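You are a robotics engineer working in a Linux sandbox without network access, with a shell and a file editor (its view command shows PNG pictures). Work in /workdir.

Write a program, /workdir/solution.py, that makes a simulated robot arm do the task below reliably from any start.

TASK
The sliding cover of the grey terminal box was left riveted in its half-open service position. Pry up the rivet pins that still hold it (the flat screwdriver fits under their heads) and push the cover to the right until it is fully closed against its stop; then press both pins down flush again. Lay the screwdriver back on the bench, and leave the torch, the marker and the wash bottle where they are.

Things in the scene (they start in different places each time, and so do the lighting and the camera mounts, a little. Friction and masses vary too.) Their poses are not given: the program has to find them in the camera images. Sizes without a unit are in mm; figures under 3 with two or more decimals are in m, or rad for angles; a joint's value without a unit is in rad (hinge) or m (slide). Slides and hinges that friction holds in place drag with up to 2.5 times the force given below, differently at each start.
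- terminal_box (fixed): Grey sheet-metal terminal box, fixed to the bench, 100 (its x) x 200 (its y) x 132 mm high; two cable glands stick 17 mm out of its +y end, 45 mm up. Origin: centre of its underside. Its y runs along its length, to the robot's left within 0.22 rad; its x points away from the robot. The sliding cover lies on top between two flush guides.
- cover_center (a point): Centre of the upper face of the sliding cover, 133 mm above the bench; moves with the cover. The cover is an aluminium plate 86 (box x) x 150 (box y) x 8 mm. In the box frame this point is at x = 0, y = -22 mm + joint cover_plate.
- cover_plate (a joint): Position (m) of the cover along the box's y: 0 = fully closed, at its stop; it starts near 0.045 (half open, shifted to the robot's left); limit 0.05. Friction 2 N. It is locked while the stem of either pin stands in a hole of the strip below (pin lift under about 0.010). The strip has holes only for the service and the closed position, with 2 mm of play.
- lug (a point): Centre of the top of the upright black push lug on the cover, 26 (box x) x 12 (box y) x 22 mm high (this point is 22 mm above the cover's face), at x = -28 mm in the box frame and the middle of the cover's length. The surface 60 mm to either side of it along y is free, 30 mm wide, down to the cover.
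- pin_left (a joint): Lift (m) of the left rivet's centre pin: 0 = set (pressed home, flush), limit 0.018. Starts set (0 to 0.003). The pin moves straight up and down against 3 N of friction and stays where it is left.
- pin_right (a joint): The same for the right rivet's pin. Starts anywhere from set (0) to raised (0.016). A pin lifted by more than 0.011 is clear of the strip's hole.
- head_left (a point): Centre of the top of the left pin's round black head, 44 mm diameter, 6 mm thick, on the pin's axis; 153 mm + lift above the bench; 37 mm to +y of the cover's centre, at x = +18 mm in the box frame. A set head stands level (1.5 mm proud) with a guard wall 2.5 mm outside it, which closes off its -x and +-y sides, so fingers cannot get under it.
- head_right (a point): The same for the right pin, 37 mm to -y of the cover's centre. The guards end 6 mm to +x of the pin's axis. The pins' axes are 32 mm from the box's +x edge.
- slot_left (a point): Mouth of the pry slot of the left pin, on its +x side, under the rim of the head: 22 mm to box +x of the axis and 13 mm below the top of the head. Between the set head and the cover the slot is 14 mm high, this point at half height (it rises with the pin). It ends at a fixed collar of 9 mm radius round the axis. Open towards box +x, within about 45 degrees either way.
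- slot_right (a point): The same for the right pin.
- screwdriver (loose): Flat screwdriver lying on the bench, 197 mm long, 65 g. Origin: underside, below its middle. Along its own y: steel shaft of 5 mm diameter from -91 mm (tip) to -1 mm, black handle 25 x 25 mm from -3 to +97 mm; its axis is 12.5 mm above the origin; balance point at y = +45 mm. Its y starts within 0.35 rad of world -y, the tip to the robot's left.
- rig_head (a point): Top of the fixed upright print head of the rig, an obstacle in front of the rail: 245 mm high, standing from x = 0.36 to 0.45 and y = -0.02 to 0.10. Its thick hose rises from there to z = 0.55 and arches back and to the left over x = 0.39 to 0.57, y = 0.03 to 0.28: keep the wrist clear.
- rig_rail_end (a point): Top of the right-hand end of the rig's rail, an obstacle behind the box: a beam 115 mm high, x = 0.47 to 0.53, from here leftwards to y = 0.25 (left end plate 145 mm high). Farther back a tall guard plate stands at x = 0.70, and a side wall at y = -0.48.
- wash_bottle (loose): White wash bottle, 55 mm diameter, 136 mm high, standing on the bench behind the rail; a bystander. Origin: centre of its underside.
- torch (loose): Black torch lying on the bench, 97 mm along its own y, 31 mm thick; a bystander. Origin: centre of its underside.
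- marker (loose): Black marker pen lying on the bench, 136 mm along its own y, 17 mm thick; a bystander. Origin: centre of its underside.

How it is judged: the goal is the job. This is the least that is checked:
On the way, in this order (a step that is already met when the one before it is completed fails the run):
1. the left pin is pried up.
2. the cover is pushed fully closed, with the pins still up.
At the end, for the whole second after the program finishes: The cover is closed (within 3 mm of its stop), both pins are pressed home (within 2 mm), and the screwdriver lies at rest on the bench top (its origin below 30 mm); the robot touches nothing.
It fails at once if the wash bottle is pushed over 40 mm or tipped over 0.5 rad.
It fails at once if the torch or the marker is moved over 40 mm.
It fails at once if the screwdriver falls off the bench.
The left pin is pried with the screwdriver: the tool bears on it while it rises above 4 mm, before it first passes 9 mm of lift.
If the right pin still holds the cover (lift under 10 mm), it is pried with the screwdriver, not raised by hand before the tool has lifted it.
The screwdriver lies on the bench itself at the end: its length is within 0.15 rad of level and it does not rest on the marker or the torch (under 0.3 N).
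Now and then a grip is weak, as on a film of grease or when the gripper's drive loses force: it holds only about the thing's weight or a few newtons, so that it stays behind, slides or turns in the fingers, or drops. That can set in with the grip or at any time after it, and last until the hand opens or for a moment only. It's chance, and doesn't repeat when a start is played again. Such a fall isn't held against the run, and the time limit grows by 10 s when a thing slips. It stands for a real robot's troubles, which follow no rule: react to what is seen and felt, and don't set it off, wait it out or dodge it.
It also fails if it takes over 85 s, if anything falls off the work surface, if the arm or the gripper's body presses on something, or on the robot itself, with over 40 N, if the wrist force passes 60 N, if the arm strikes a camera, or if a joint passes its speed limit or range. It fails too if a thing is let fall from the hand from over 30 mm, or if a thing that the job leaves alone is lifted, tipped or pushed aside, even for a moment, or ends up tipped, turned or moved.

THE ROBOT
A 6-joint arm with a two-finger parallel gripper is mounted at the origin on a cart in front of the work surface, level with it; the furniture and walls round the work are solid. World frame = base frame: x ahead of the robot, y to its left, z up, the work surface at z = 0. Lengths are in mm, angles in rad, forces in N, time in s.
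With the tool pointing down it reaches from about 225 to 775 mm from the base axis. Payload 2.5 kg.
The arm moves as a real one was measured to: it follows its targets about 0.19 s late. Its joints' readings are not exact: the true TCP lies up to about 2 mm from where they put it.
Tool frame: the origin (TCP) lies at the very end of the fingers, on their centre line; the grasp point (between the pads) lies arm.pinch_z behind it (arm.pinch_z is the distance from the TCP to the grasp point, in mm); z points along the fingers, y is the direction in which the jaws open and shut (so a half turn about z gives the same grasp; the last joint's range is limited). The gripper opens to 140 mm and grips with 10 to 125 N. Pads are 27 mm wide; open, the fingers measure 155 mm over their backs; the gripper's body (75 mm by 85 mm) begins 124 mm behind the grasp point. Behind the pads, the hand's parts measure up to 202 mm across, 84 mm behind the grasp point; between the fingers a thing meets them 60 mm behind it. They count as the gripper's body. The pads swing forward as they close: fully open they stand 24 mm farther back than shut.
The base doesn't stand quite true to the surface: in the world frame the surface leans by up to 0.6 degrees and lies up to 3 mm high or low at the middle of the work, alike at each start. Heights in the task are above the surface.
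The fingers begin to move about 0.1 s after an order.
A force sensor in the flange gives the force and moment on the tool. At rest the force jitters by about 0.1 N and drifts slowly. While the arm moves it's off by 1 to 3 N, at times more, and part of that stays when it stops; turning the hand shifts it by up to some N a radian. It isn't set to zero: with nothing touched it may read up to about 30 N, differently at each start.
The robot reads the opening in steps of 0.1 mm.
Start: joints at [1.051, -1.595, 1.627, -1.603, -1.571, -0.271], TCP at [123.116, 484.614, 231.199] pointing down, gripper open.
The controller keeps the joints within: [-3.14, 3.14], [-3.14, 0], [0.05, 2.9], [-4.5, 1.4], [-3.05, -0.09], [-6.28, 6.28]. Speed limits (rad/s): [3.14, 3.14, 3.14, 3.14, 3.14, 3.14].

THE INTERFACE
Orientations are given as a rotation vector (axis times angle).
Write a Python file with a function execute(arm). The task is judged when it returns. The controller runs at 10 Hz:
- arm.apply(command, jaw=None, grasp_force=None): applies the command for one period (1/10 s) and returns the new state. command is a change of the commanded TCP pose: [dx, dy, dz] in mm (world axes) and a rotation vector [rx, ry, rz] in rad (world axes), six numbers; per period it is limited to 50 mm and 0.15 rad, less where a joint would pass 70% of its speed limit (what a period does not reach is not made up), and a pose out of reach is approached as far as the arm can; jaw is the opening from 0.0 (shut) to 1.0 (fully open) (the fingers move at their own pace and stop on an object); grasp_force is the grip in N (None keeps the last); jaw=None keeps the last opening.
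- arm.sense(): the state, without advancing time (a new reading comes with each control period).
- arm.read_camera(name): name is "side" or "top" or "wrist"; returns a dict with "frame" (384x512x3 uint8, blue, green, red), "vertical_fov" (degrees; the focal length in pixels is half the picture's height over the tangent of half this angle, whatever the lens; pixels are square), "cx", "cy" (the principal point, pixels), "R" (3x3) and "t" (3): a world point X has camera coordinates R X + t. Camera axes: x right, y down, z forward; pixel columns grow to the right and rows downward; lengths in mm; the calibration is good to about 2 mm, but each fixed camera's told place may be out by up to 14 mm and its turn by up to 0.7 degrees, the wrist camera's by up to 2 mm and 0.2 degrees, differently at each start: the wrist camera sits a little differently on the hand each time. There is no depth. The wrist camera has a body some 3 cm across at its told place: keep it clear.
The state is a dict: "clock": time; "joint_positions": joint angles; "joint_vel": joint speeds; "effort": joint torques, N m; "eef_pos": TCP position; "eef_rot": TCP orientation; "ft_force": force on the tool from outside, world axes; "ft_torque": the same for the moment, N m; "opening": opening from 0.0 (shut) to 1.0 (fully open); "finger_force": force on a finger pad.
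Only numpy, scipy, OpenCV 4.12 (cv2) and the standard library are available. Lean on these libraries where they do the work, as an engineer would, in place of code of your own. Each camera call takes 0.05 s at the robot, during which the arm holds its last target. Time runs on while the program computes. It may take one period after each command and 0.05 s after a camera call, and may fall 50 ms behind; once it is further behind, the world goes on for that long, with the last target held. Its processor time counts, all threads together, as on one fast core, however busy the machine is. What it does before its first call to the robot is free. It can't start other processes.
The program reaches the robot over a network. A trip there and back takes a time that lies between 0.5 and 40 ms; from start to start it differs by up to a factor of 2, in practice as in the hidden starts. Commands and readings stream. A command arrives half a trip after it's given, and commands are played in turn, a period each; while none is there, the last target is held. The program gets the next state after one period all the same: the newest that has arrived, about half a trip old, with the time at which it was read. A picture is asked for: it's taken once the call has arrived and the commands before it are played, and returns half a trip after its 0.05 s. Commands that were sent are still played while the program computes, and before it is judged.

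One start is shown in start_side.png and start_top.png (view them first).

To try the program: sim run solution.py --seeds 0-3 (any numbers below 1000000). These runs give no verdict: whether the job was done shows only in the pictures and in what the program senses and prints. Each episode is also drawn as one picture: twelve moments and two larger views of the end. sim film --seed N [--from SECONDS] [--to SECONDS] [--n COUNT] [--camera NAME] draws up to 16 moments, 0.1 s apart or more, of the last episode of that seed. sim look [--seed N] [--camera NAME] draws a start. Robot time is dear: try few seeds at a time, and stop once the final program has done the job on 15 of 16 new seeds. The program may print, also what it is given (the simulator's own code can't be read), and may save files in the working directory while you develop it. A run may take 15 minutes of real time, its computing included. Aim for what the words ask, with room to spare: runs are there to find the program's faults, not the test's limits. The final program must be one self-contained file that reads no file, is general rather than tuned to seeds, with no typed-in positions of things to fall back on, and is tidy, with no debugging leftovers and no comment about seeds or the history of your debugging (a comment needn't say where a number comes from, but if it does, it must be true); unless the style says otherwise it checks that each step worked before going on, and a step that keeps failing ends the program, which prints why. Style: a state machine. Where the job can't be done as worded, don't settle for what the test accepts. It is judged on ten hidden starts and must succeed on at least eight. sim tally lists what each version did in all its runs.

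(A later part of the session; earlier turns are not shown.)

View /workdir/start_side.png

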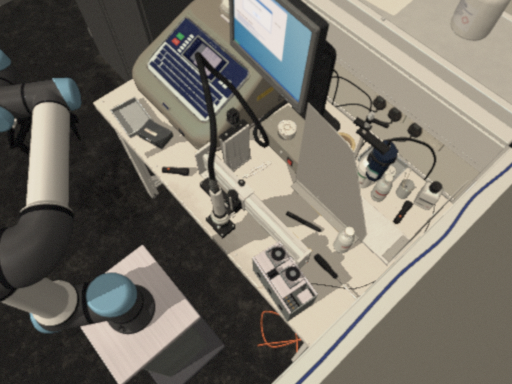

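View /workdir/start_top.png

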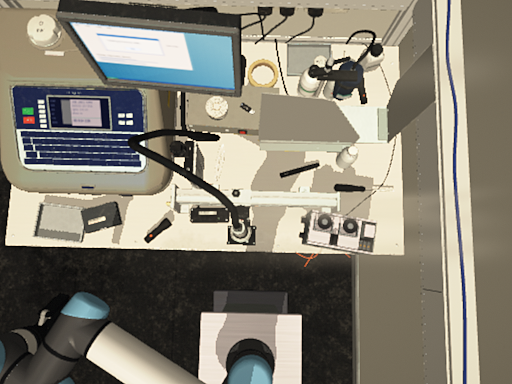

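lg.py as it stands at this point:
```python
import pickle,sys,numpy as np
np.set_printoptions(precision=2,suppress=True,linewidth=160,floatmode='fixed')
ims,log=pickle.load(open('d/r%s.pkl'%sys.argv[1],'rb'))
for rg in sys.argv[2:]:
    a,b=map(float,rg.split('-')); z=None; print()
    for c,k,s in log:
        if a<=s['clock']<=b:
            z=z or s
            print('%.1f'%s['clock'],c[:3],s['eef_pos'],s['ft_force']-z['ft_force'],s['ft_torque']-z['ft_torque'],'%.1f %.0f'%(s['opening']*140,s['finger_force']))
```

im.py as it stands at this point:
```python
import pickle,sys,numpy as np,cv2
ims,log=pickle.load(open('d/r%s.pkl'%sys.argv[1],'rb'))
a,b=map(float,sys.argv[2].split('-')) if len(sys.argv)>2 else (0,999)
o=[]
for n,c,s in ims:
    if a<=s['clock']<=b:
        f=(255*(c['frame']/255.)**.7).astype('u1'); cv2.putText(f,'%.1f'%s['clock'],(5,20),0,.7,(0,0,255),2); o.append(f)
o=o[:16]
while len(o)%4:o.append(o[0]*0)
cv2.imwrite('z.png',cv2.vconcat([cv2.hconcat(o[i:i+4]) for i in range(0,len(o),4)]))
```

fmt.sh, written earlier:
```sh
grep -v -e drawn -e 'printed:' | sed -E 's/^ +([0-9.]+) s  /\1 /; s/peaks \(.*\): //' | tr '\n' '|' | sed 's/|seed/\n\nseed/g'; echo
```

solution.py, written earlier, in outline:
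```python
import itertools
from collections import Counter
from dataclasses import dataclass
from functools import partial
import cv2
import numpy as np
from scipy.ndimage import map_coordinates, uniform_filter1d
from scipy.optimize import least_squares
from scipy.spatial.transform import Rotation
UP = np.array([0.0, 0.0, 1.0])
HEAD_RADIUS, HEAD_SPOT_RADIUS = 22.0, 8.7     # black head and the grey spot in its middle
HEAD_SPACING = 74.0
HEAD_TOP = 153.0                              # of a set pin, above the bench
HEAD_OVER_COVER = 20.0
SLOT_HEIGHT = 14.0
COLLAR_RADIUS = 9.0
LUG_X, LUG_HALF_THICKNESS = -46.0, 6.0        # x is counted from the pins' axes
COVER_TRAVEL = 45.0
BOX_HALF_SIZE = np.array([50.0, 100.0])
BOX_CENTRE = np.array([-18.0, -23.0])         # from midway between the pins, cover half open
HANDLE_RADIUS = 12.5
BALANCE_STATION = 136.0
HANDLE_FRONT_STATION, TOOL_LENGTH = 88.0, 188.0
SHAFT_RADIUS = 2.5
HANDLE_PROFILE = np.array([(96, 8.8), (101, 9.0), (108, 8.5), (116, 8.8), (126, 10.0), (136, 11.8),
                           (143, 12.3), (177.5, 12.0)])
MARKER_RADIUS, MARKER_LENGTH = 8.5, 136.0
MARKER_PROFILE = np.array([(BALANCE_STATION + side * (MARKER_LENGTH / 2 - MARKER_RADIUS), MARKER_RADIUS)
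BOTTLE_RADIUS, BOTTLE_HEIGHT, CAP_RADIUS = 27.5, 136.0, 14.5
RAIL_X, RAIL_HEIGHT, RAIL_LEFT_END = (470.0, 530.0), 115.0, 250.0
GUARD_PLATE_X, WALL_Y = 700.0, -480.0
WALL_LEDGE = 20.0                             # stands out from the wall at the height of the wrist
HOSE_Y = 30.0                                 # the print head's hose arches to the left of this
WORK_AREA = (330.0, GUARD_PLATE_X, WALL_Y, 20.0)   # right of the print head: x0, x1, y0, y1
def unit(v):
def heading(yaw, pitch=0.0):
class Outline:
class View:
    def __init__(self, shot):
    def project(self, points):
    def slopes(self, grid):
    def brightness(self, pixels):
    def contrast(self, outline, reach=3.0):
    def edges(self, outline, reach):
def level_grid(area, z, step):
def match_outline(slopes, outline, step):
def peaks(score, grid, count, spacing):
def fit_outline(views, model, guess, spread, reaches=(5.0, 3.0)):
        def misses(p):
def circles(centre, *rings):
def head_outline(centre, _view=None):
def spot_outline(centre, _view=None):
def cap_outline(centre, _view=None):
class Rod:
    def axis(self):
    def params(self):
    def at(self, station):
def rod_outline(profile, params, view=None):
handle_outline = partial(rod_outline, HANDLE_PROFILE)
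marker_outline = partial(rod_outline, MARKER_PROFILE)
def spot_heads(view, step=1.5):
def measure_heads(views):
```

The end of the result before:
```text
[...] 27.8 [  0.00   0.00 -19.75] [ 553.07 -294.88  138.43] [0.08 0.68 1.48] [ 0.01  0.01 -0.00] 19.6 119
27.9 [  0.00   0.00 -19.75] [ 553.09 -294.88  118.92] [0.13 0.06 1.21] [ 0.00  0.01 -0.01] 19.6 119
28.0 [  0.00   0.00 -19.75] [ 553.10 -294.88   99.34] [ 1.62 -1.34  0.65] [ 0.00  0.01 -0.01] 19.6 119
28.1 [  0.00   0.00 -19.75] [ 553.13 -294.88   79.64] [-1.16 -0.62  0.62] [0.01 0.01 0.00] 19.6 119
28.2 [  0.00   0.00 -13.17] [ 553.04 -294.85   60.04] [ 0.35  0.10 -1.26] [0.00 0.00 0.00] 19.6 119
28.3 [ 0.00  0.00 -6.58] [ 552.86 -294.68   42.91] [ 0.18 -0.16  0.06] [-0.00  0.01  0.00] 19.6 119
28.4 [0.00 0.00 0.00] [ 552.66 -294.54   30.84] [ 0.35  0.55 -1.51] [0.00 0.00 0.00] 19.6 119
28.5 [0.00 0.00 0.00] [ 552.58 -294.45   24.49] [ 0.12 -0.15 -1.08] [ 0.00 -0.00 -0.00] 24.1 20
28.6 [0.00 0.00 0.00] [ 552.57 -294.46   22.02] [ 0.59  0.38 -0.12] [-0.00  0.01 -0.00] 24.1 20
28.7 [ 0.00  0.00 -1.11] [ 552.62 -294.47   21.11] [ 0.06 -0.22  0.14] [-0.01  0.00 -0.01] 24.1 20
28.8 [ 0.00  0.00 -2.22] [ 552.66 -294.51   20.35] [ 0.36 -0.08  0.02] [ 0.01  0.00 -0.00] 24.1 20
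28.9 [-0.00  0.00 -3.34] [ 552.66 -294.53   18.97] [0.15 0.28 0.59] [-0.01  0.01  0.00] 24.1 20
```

```bash
cd /workdir; awk 'length>120' solution.py; sim run solution.py --seeds 200-215 | tee o2.txt | sh fmt.sh | sed -E 's/\|[0-9.]+ (survey|grasp|close_fingers|gauge_cover|check_pins|push_cover|press_pins|verify)//g'
```

```text
            cost += max(WANTED_CLEARANCE - room, 0) + 10 * sum(np.linalg.norm((pose - other)[:2]) < 10 for other in blocked)
seed 200: ran (52.44 s, 0.17 s of it while the program computed)|  {'wrist_N': 20.3, 'joint_speed': 0.43}|15.6 pry|19.8 pry|24.4 lay_down|29.7 find_tool|33.4 heads raised by 15.6 and 15.2|39.8 the cover has moved 43.6 mm|51.1 cover moved 45.2 mm, heads at -2.8 and -3.3 mm from the set left one|51.1 done

seed 201: ran (52.66 s, 0.23 s of it while the program computed)|  {'wrist_N': 18.94, 'joint_speed': 0.39}|5.9 find_tool|10.7 the grip is weak (21 N)|16.6 pry|20.8 pry|25.3 lay_down|30.3 find_tool|34.0 heads raised by 17.5 and 17.0|40.4 the cover has moved 43.8 mm|51.3 cover moved 44.5 mm, heads at -0.9 and -1.6 mm from the set left one|51.3 done

seed 202: ran (52.66 s, 0.17 s of it while the program computed)|  {'wrist_N': 20.34, 'joint_speed': 0.44}|16.2 pry|20.5 pry|25.1 lay_down|30.0 find_tool|33.6 heads raised by 16.5 and 16.0|40.2 the cover has moved 44.9 mm|51.3 cover moved 44.7 mm, heads at -1.9 and -2.4 mm from the set left one|51.3 done

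seed 203: ran (8.87 s)|  {'wrist_N': 1.46, 'joint_speed': 0.27}|    Stopped: the wash bottle or the rail's end is not seen

seed 204: ran (51.42 s, 0.22 s of it while the program computed)|  {'wrist_N': 23.47, 'joint_speed': 0.44}|15.2 pry|19.4 pry|23.9 lay_down|28.9 find_tool|32.6 heads raised by 12.8 and 14.8|39.1 the cover has moved 44.6 mm|50.0 cover moved 45.3 mm, heads at -2.4 and -3.0 mm from the set left one|50.0 done

seed 205: ran (53.78 s, 0.08 s of it while the program computed)|  {'wrist_N': 21.98, 'joint_speed': 0.46}|16.0 pry|20.3 pry|24.8 lay_down|30.3 find_tool|34.1 heads raised by 15.2 and 14.8|40.6 the cover has moved 42.7 mm|52.4 cover moved 45.1 mm, heads at -3.0 and -3.6 mm from the set left one|52.4 done

seed 206: ran (51.43 s, 0.16 s of it while the program computed)|  {'wrist_N': 19.32, 'joint_speed': 0.43}|15.1 pry|19.3 pry|23.8 lay_down|29.1 find_tool|32.7 heads raised by 17.3 and 16.9|39.2 the cover has moved 42.9 mm|50.1 cover moved 45.1 mm, heads at -1.1 and -1.5 mm from the set left one|50.1 done

seed 207: ran (51.53 s, 0.25 s of it while the program computed)|  {'wrist_N': 21.77, 'joint_speed': 0.41}|15.3 pry|19.5 pry|24.1 lay_down|29.1 find_tool|32.7 heads raised by 14.6 and 16.3|39.0 the cover has moved 41.6 mm|50.2 cover moved 44.3 mm, heads at -1.8 and -2.1 mm from the set left one|50.2 done

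seed 208: ran (48.78 s)|  {'wrist_N': 22.25, 'joint_speed': 0.47}|16.1 pry|20.3 lay_down|25.5 find_tool|29.4 heads raised by 15.8 and 12.6|35.8 the cover has moved 43.7 mm|47.4 cover moved 45.5 mm, heads at -2.5 and -2.9 mm from the set left one|47.4 done

seed 209: ran (53.17 s, 0.13 s of it while the program computed)|  {'wrist_N': 21.88, 'joint_speed': 0.44}|15.8 pry|20.1 pry|24.7 lay_down|30.1 find_tool|33.7 heads raised by 17.5 and 17.0|40.3 the cover has moved 43.6 mm|51.8 cover moved 45.0 mm, heads at -0.9 and -1.3 mm from the set left one|51.8 done

seed 210: ran (46.88 s, 0.1 s of it while the program computed)|  {'wrist_N': 22.65, 'joint_speed': 0.45}|15.2 pry|19.4 lay_down|24.3 find_tool|28.0 heads raised by 17.8 and 12.7|34.6 the cover has moved 44.5 mm|45.5 cover moved 44.9 mm, heads at -0.4 and -0.9 mm from the set left one|45.5 done

seed 211: ran (55.12 s, 0.42 s of it while the program computed)|  {'wrist_N': 23.27, 'joint_speed': 0.38}|6.0 find_tool|11.2 the grip is weak (13 N)|12.1 the grip is weak (12 N)|18.4 pry|22.7 pry|27.4 lay_down|32.5 find_tool|36.5 heads raised by 17.1 and 16.5|42.9 the cover has moved 43.4 mm|53.7 cover moved 44.8 mm, heads at -1.3 and -1.9 mm from the set left one|53.7 done

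seed 212: ran (51.63 s, 0.13 s of it while the program computed)|  {'wrist_N': 17.34, 'joint_speed': 0.43}|15.3 pry|19.5 pry|24.0 lay_down|29.1 find_tool|32.6 heads raised by 16.7 and 16.0|39.2 the cover has moved 45.9 mm|50.3 cover moved 44.8 mm, heads at -1.8 and -2.6 mm from the set left one|50.3 done

seed 213: ran (52.6 s, 0.13 s of it while the program computed)|  {'wrist_N': 23.33, 'joint_speed': 0.42}|15.8 pry|20.0 pry|24.5 lay_down|29.6 find_tool|33.2 heads raised by 15.8 and 15.5|39.8 the cover has moved 43.5 mm|51.2 cover moved 44.4 mm, heads at -2.6 and -2.6 mm from the set left one|51.2 done

seed 214: ran (51.54 s, 0.14 s of it while the program computed)|  {'wrist_N': 18.77, 'joint_speed': 0.44}|15.3 pry|19.6 pry|24.2 lay_down|28.9 find_tool|32.7 heads raised by 16.2 and 15.4|39.1 the cover has moved 43.9 mm|50.2 cover moved 45.3 mm, heads at -2.4 and -3.0 mm from the set left one|50.2 done

seed 215: ran (51.27 s, 0.13 s of it while the program computed)|  {'wrist_N': 27.85, 'joint_speed': 0.47}|14.7 pry|18.9 pry|23.5 lay_down|28.7 find_tool|32.6 heads raised by 17.2 and 17.3|39.1 the cover has moved 44.2 mm|49.9 cover moved 45.0 mm, heads at -0.5 and -1.1 mm from the set left one|49.9 done|16 run|
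```

```bash
cd /workdir; sim run dev.py --seeds 203 | grep -v drawn; sim run dev.py --seeds 204 | grep -v drawn; python3 lg.py 32 13.6-15 16.8-18.9 21.2-23 | cut -c1-130; python3 im.py 31 3-9; cat > t9.py <<'E'
from solution import *
import pickle
ims,log=pickle.load(open('d/r31.pkl','rb'))
for n,c,s in ims[2:]:
    v=View(c); g=level_grid((557,700,-480,20),139,1.5); sc=match_outline(v.slopes(g),cap_outline(np.zeros(3)),1.5)
    print([(g[i][:2],sc[i],fit_outline([v],cap_outline,g[i],np.array([10,10,.01]),(3.,))[1][0]) for i in peaks(sc,g,3,14.5)],find_rail_end(v,2.5))
E
python3 t9.py | sed 's/np.float..//g'
```

View /workdir/z.png

```text
seed 203: ran (8.92 s, 0.05 s of it while the program computed)
  peaks (forces smoothed over 0.04 s; joint_speed as a share of its limit): {'wrist_N': 1.46, 'joint_speed': 0.27}
  printed:
    0.0 survey | Stopped: the wash bottle or the rail's end is not seen
    log r31 end 7.625
1 run
seed 204: ran (51.81 s, 0.31 s of it while the program computed)
  peaks (forces smoothed over 0.04 s; joint_speed as a share of its limit): {'wrist_N': 23.47, 'joint_speed': 0.44}
  printed:
    0.0 survey | 5.9 grasp | 9.5 close_fingers | 11.1 gauge_cover | 15.4 pry | 19.6 pry | 24.2 lay_down | 29.1 find_tool | 30.6 check_pins | 33.0 heads raised by 13.8 and 15.5 | 33.0 push_cover | 39.4 the cover has moved 44.6 mm | 39.4 press_pins | 47.2 verify | 50.4 cover moved 45.3 mm, heads at -2.4 and -3.0 mm from the set left one | 50.4 done | 
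     2.2 [ 422.1  -180.84  157.67  429.19 -254.59  162.01] [ 651.66 -282.17  138.17] -259.0 (array([ 576.52, -306.25,    5.59,   -1.64,    0.  ,    0.16]), 136.0, np.float64(7.5)) floor 0.29104404765144065 cov 0.15817219024867768
    log r32 end 50.45
1 run

13.6 [-0.19 -0.02 -6.81] [ 582.01 -202.78  183.08] [0.00 0.00 0.00] [0.00 0.00 0.00] 19.9 114
13.7 [ 0.00  0.00 -3.42] [ 580.63 -202.86  174.61] [ 1.06  0.92 -1.01] [-0.03 -0.02 -0.00] 19.9 114
13.8 [0.00 0.00 0.00] [ 579.98 -202.86  168.46] [ 0.69  1.12 -0.96] [-0.02 -0.01  0.00] 19.9 114
13.9 [0.00 0.00 0.00] [ 579.77 -202.87  165.26] [ 0.56  0.04 -0.87] [-0.01 -0.01 -0.00] 19.9 114
14.0 [0.00 0.00 0.00] [ 579.67 -202.86  163.94] [ 0.91  0.14 -0.56] [-0.01 -0.03 -0.00] 19.9 114
14.1 [ 0.00  0.00 -1.00] [ 579.67 -202.88  163.49] [ 1.38  0.41 -0.00] [-0.01 -0.03  0.01] 19.9 114
14.2 [ 0.00  0.00 -1.00] [ 579.66 -202.89  162.93] [ 1.22  0.05 -0.30] [-0.01 -0.03 -0.01] 19.9 114
14.3 [ 0.00  0.00 -1.00] [ 579.66 -202.88  162.13] [1.27 0.18 0.08] [-0.02 -0.04 -0.00] 19.9 114
14.4 [ 0.00  0.00 -1.00] [ 579.67 -202.89  161.21] [ 1.28 -0.06  0.26] [-0.01 -0.06 -0.01] 19.9 114
14.5 [ 0.00  0.00 -1.00] [ 579.65 -202.90  160.23] [ 1.34 -0.33 -0.14] [-0.01 -0.02 -0.01] 19.9 114
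14.6 [ 0.00  0.00 -1.00] [ 579.65 -202.88  159.23] [0.70 0.12 0.03] [-0.01 -0.03 -0.00] 19.9 114
14.7 [ 0.00  0.00 -1.00] [ 579.66 -202.87  158.24] [0.93 0.18 0.21] [-0.00 -0.03  0.01] 19.9 114
14.8 [ 0.00  0.00 -1.00] [ 579.73 -202.92  157.35] [ 1.51 -0.23  1.37] [-0.02 -0.06  0.00] 19.9 114
14.9 [ 0.00  0.00 -1.00] [ 579.80 -202.97  156.50] [ 1.58 -0.47  2.53] [-0.04 -0.09  0.01] 19.9 114

16.9 [-2.24 -0.22  0.00] [ 575.83 -166.07  160.91] [0.00 0.00 0.00] [0.00 0.00 0.00] 19.8 114
17.0 [-2.24 -0.22  0.00] [ 573.61 -166.31  160.92] [-0.38  0.24  0.90] [-0.01  0.00  0.01] 19.8 114
17.1 [0.00 0.00 0.00] [ 571.43 -166.50  160.92] [-0.97  0.36  0.26] [0.02 0.03 0.01] 19.8 114
17.2 [0.00 0.00 0.00] [ 570.06 -166.64  160.94] [-0.74  0.82  0.43] [0.02 0.03 0.01] 19.8 114
17.3 [0.00 0.00 1.93] [ 569.49 -166.70  160.98] [-0.17  0.75 -0.04] [0.02 0.01 0.01] 19.8 114
17.4 [0.00 0.00 1.93] [ 569.25 -166.71  161.71] [-0.45  0.30 -0.14] [0.00 0.02 0.01] 19.8 114
17.5 [0.00 0.00 1.93] [ 569.18 -166.72  163.13] [-0.52  0.11  0.17] [0.01 0.01 0.01] 19.8 114
17.6 [0.00 0.00 1.93] [ 569.15 -166.73  164.87] [-0.11  0.22  0.29] [-0.00  0.02  0.01] 19.8 114
17.7 [0.00 0.00 1.93] [ 569.16 -166.72  166.75] [-0.00  0.67 -0.36] [-0.01  0.03 -0.00] 19.8 114
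17.8 [0.00 0.00 1.93] [ 569.15 -166.71  168.65] [-1.04  0.72 -1.52] [0.02 0.01 0.00] 19.8 114
17.9 [0.00 0.00 1.93] [ 569.06 -166.62  170.36] [-1.10  0.31 -3.79] [ 0.08 -0.11 -0.02] 19.8 114
18.0 [0.00 0.00 1.93] [ 568.97 -166.53  172.04] [-1.04  0.81 -6.35] [ 0.09 -0.27 -0.01] 19.8 114
18.1 [0.00 0.00 1.93] [ 568.89 -166.46  173.77] [-1.11  0.11 -8.01] [ 0.07 -0.42  0.00] 19.8 114
18.2 [0.00 0.00 1.93] [ 568.91 -166.46  175.66] [-0.82 -0.10 -8.46] [ 0.06 -0.43  0.00] 19.8 114
18.3 [0.00 0.00 1.93] [ 568.93 -166.46  177.60] [-1.14 -0.69 -7.75] [ 0.05 -0.47 -0.00] 19.8 114
18.4 [0.00 0.00 1.93] [ 568.93 -166.47  179.53] [-0.30  0.07 -7.97] [ 0.05 -0.47 -0.00] 19.8 114
18.5 [0.00 0.00 1.93] [ 568.93 -166.47  181.45] [-0.46  0.40 -7.85] [ 0.04 -0.49  0.00] 19.8 114
18.6 [0.00 0.00 1.93] [ 568.95 -166.48  183.38] [-0.51  0.55 -8.18] [ 0.04 -0.50  0.00] 19.8 114
18.7 [0.00 0.00 0.00] [ 568.96 -166.47  185.27] [-0.58  0.29 -7.91] [ 0.04 -0.49  0.01] 19.8 114
18.8 [0.00 0.00 0.00] [ 568.96 -166.50  186.47] [-0.02  0.07 -7.89] [ 0.04 -0.50  0.01] 19.8 114
18.9 [ 0.00  0.00 -1.67] [ 568.99 -166.51  186.95] [-0.66 -0.10 -8.19] [ 0.04 -0.52  0.01] 19.8 114

21.2 [-2.24 -0.22  0.00] [ 589.53 -239.11  160.91] [0.00 0.00 0.00] [0.00 0.00 0.00] 19.8 115
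21.3 [-2.24 -0.22  0.00] [ 587.37 -239.33  160.92] [ 0.06 -0.12 -0.34] [ 0.00 -0.01  0.01] 19.8 115
21.4 [-2.24 -0.22  0.00] [ 585.16 -239.53  160.92] [-0.06 -0.37  0.61] [ 0.00  0.00 -0.00] 19.8 115
21.5 [-2.24 -0.22  0.00] [ 582.92 -239.74  160.91] [-0.37 -0.24  0.69] [-0.01  0.00 -0.00] 19.8 115
21.6 [-2.24 -0.22  0.00] [ 580.69 -239.96  160.91] [ 0.10 -0.10 -0.13] [-0.03 -0.02 -0.01] 19.8 115
21.7 [0.00 0.00 0.00] [ 578.51 -240.17  160.92] [ 0.21 -0.67  0.13] [-0.02  0.02 -0.01] 19.8 115
21.8 [0.00 0.00 0.00] [ 577.15 -240.30  160.93] [0.20 0.20 0.51] [-0.01  0.01  0.00] 19.8 115
21.9 [0.00 0.00 1.93] [ 576.56 -240.34  160.97] [-0.11 -0.05  0.20] [0.01 0.01 0.01] 19.8 115
22.0 [0.00 0.00 1.93] [ 576.33 -240.35  161.69] [-0.08  0.17  0.45] [0.01 0.01 0.01] 19.8 115
22.1 [0.00 0.00 1.93] [ 576.26 -240.37  163.14] [-0.06  0.35  0.52] [0.00 0.01 0.01] 19.8 115
22.2 [0.00 0.00 1.93] [ 576.24 -240.39  164.88] [-0.15 -0.82  0.10] [-0.01  0.02  0.01] 19.8 115
22.3 [0.00 0.00 1.93] [ 576.24 -240.38  166.76] [-0.17  0.22 -0.49] [-0.01  0.03  0.00] 19.8 115
22.4 [0.00 0.00 1.93] [ 576.24 -240.38  168.65] [ 0.02  0.14 -0.54] [-0.02  0.03  0.00] 19.8 115
22.5 [0.00 0.00 1.93] [ 576.24 -240.39  170.59] [-0.23  0.19  0.25] [-0.03  0.03  0.00] 19.8 115
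22.6 [0.00 0.00 1.93] [ 576.23 -240.39  172.50] [ 0.20 -0.62  0.05] [-0.03  0.03  0.00] 19.8 115
22.7 [0.00 0.00 1.93] [ 576.17 -240.34  174.29] [-0.62 -0.10 -2.80] [-0.02 -0.07  0.01] 19.8 115
22.8 [0.00 0.00 1.93] [ 576.10 -240.19  175.94] [-0.02  0.15 -5.41] [ 0.06 -0.34 -0.00] 19.8 115
22.9 [0.00 0.00 1.93] [ 576.13 -240.18  177.82] [ 0.24 -0.52 -4.52] [ 0.04 -0.39  0.01] 19.8 115
[(array([ 648.5, -283.5]), (0.64274037), (0.3541666666666667)), (array([ 596. , -211.5]), (0.54678804), (0.6458333333333334)), (array([669.5,  -3. ]), (0.4808973), (0.5))] -259.0
[(array([678.5, -24. ]), (0.50463027), (0.20833333333333334)), (array([680. ,  -4.5]), (0.5020355), (0.0)), (array([ 644., -159.]), (0.47913986), (0.4583333333333333))] -260.0
[(array([ 662., -180.]), (0.5311215), (0.6041666666666666)), (array([ 635., -210.]), (0.49300605), (0.5)), (array([ 587., -360.]), (0.40715986), (0.4583333333333333))] -260.0
[(array([ 656., -135.]), (0.44461048), (0.6041666666666666)), (array([ 630.5, -165. ]), (0.42925772), (0.4583333333333333)), (array([618.5,   6. ]), (0.41566527), (0.14583333333333334))] -259.0
```

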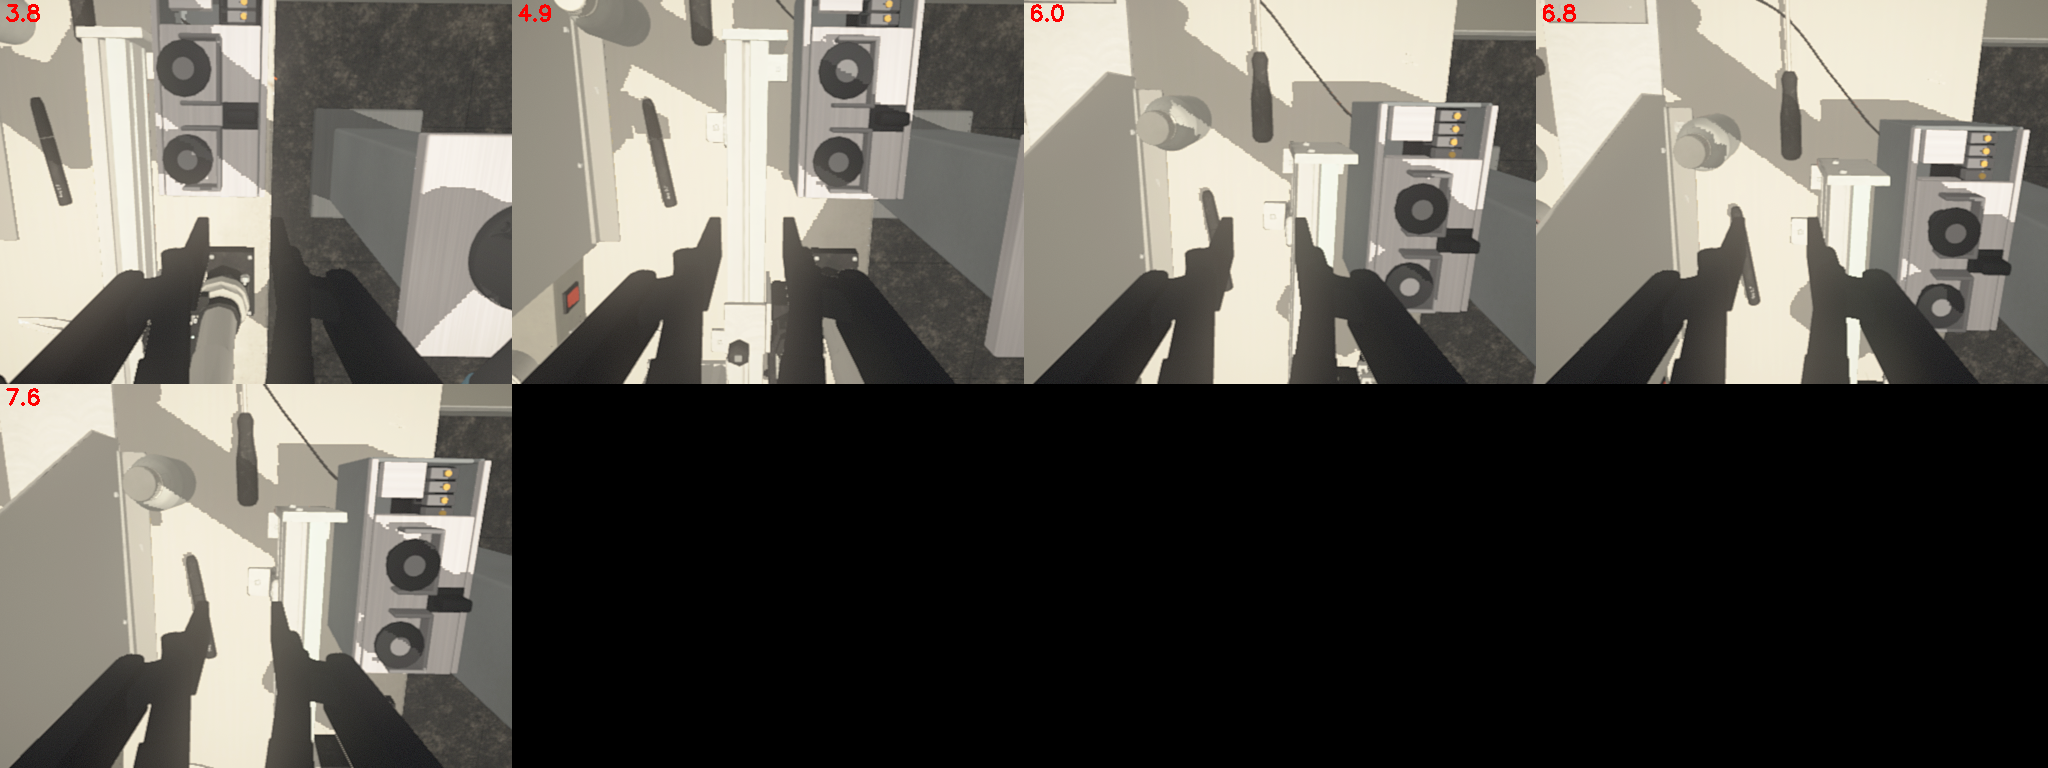

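```bash
cd /workdir; cat > t10.py <<'E'
from solution import *
import pickle
np.set_printoptions(precision=2,suppress=True,linewidth=200)
def rs(view,grid,radius,step,soft):
    px=view.project(grid).astype('f4'); flat=cv2.remap(np.log(view.grey),px,None,cv2.INTER_LINEAR,borderMode=cv2.BORDER_REPLICATE)
    gx,gy=np.gradient(cv2.GaussianBlur(flat,(0,0),.8)); sz=np.hypot(gx,gy)+soft; gx/=sz;gy/=sz
    ring=circles(np.zeros(3),(radius,1)); nx,ny=ring.normals[:,:2].T
    return match_outline((gx*gx-gy*gy,2*gx*gy),Outline(ring.points,np.c_[nx*nx-ny*ny,2*nx*ny],None),step)
V=[]
for k in (1,2,3,4,5,6,7,8,9,10,11,12,15,17,20,21,22,23,26,28,29,31,32):
    ims,log=pickle.load(open('d/r%d.pkl'%k,'rb')); V.append((k,View(ims[3][1])))
V+=[(31,View(c)) for n,c,s in pickle.load(open('d/r31.pkl','rb'))[0][4:]]
A=(557,700,-480,20)
tab={}
for k,v in V[:8]:
    b=find_bottle([v],2.5); a=(b[0]-3,b[0]+3.1,b[1]-3,b[1]+3.1); a=(b[0]-60,b[0]+60,b[1]-60,b[1]+60)
    for z in range(70,115,5):
        for r in (24,25,26,27,28):
            tab.setdefault((z,r),[]).append(rs(v,level_grid(a,z+2.5,1.5),r,1.5,.006)[39:42,39:42].max())
best=sorted(tab,key=lambda q:-np.mean(tab[q])); print([(q,round(float(np.mean(tab[q])),2)) for q in best[:5]])
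z,r=best[0]
for k,v in V:
    g=level_grid(A,138.5,1.5); c=rs(v,g,14.5,1.5,.006); s=rs(v,level_grid(A,z+2.5,1.5),r,1.5,.006); sc=(c+s)/2
    p=peaks(sc,g,2,15); b=find_bottle([v],2.5)
    print(k,g[p[0]][:2],None if b is None else (g[p[0]]-b)[:2],np.array([c[p[0]],s[p[0]],sc[p[0]],sc[p[1]]]))
E
python3 t10.py
```

```text
[((90, 27), 0.63), ((85, 27), 0.62), ((100, 26), 0.62), ((95, 27), 0.62), ((95, 26), 0.62)]
1 [ 651.5 -297. ] [-0.6  -0.39] [0.74 0.6  0.67 0.32]
2 [ 639.5 -282. ] [ 0.75 -0.07] [0.81 0.63 0.72 0.29]
3 [ 644.  -289.5] [0.51 0.6 ] [0.84 0.6  0.72 0.3 ]
4 [ 647.  -298.5] [-0.84 -0.06] [0.8  0.64 0.72 0.36]
5 [ 647.  -298.5] [ 0.55 -0.46] [0.78 0.68 0.73 0.28]
6 [ 645.5 -292.5] [0.03 0.3 ] [0.83 0.57 0.7  0.29]
7 [ 644.  -274.5] [ 0.37 -0.2 ] [0.83 0.59 0.71 0.32]
8 [ 647.  -280.5] [-0.29  1.04] [0.79 0.61 0.7  0.35]
9 [ 644. -285.] [-0.28  0.98] [0.68 0.49 0.58 0.25]
10 [ 642.5 -282. ] [0.5  0.47] [0.82 0.56 0.69 0.3 ]
11 [ 651.5 -297. ] [1.45 0.05] [0.76 0.66 0.71 0.35]
12 [ 650. -297.] [ 0.71 -0.11] [0.74 0.61 0.68 0.33]
15 [ 650.  -280.5] [-0.21  0.52] [0.74 0.64 0.69 0.39]
17 [ 644. -300.] [ 0.68 -0.24] [0.87 0.67 0.77 0.38]
20 [ 647. -285.] [-0.31 -0.02] [0.83 0.66 0.74 0.32]
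21 [ 645.5 -288. ] [-0.16  0.95] [0.75 0.64 0.7  0.28]
22 [ 650.  -280.5] [-0.22  1.12] [0.78 0.55 0.66 0.33]
23 [ 656.  -298.5] [0.8  0.06] [0.84 0.63 0.74 0.4 ]
26 [ 641.  -280.5] [0.94 0.92] [0.76 0.71 0.74 0.33]
28 [ 656. -291.] [0.65 0.39] [0.8  0.58 0.69 0.35]
29 [ 645.5 -282. ] [0.63 0.11] [0.84 0.56 0.7  0.27]
31 [ 648.5 -285. ] None [0.31 0.47 0.39 0.24]
32 [ 651.5 -282. ] None [0.4  0.52 0.46 0.32]
31 [ 650.  -283.5] None [0.51 0.64 0.58 0.26]
31 [ 648.5 -285. ] None [0.38 0.41 0.4  0.28]
```

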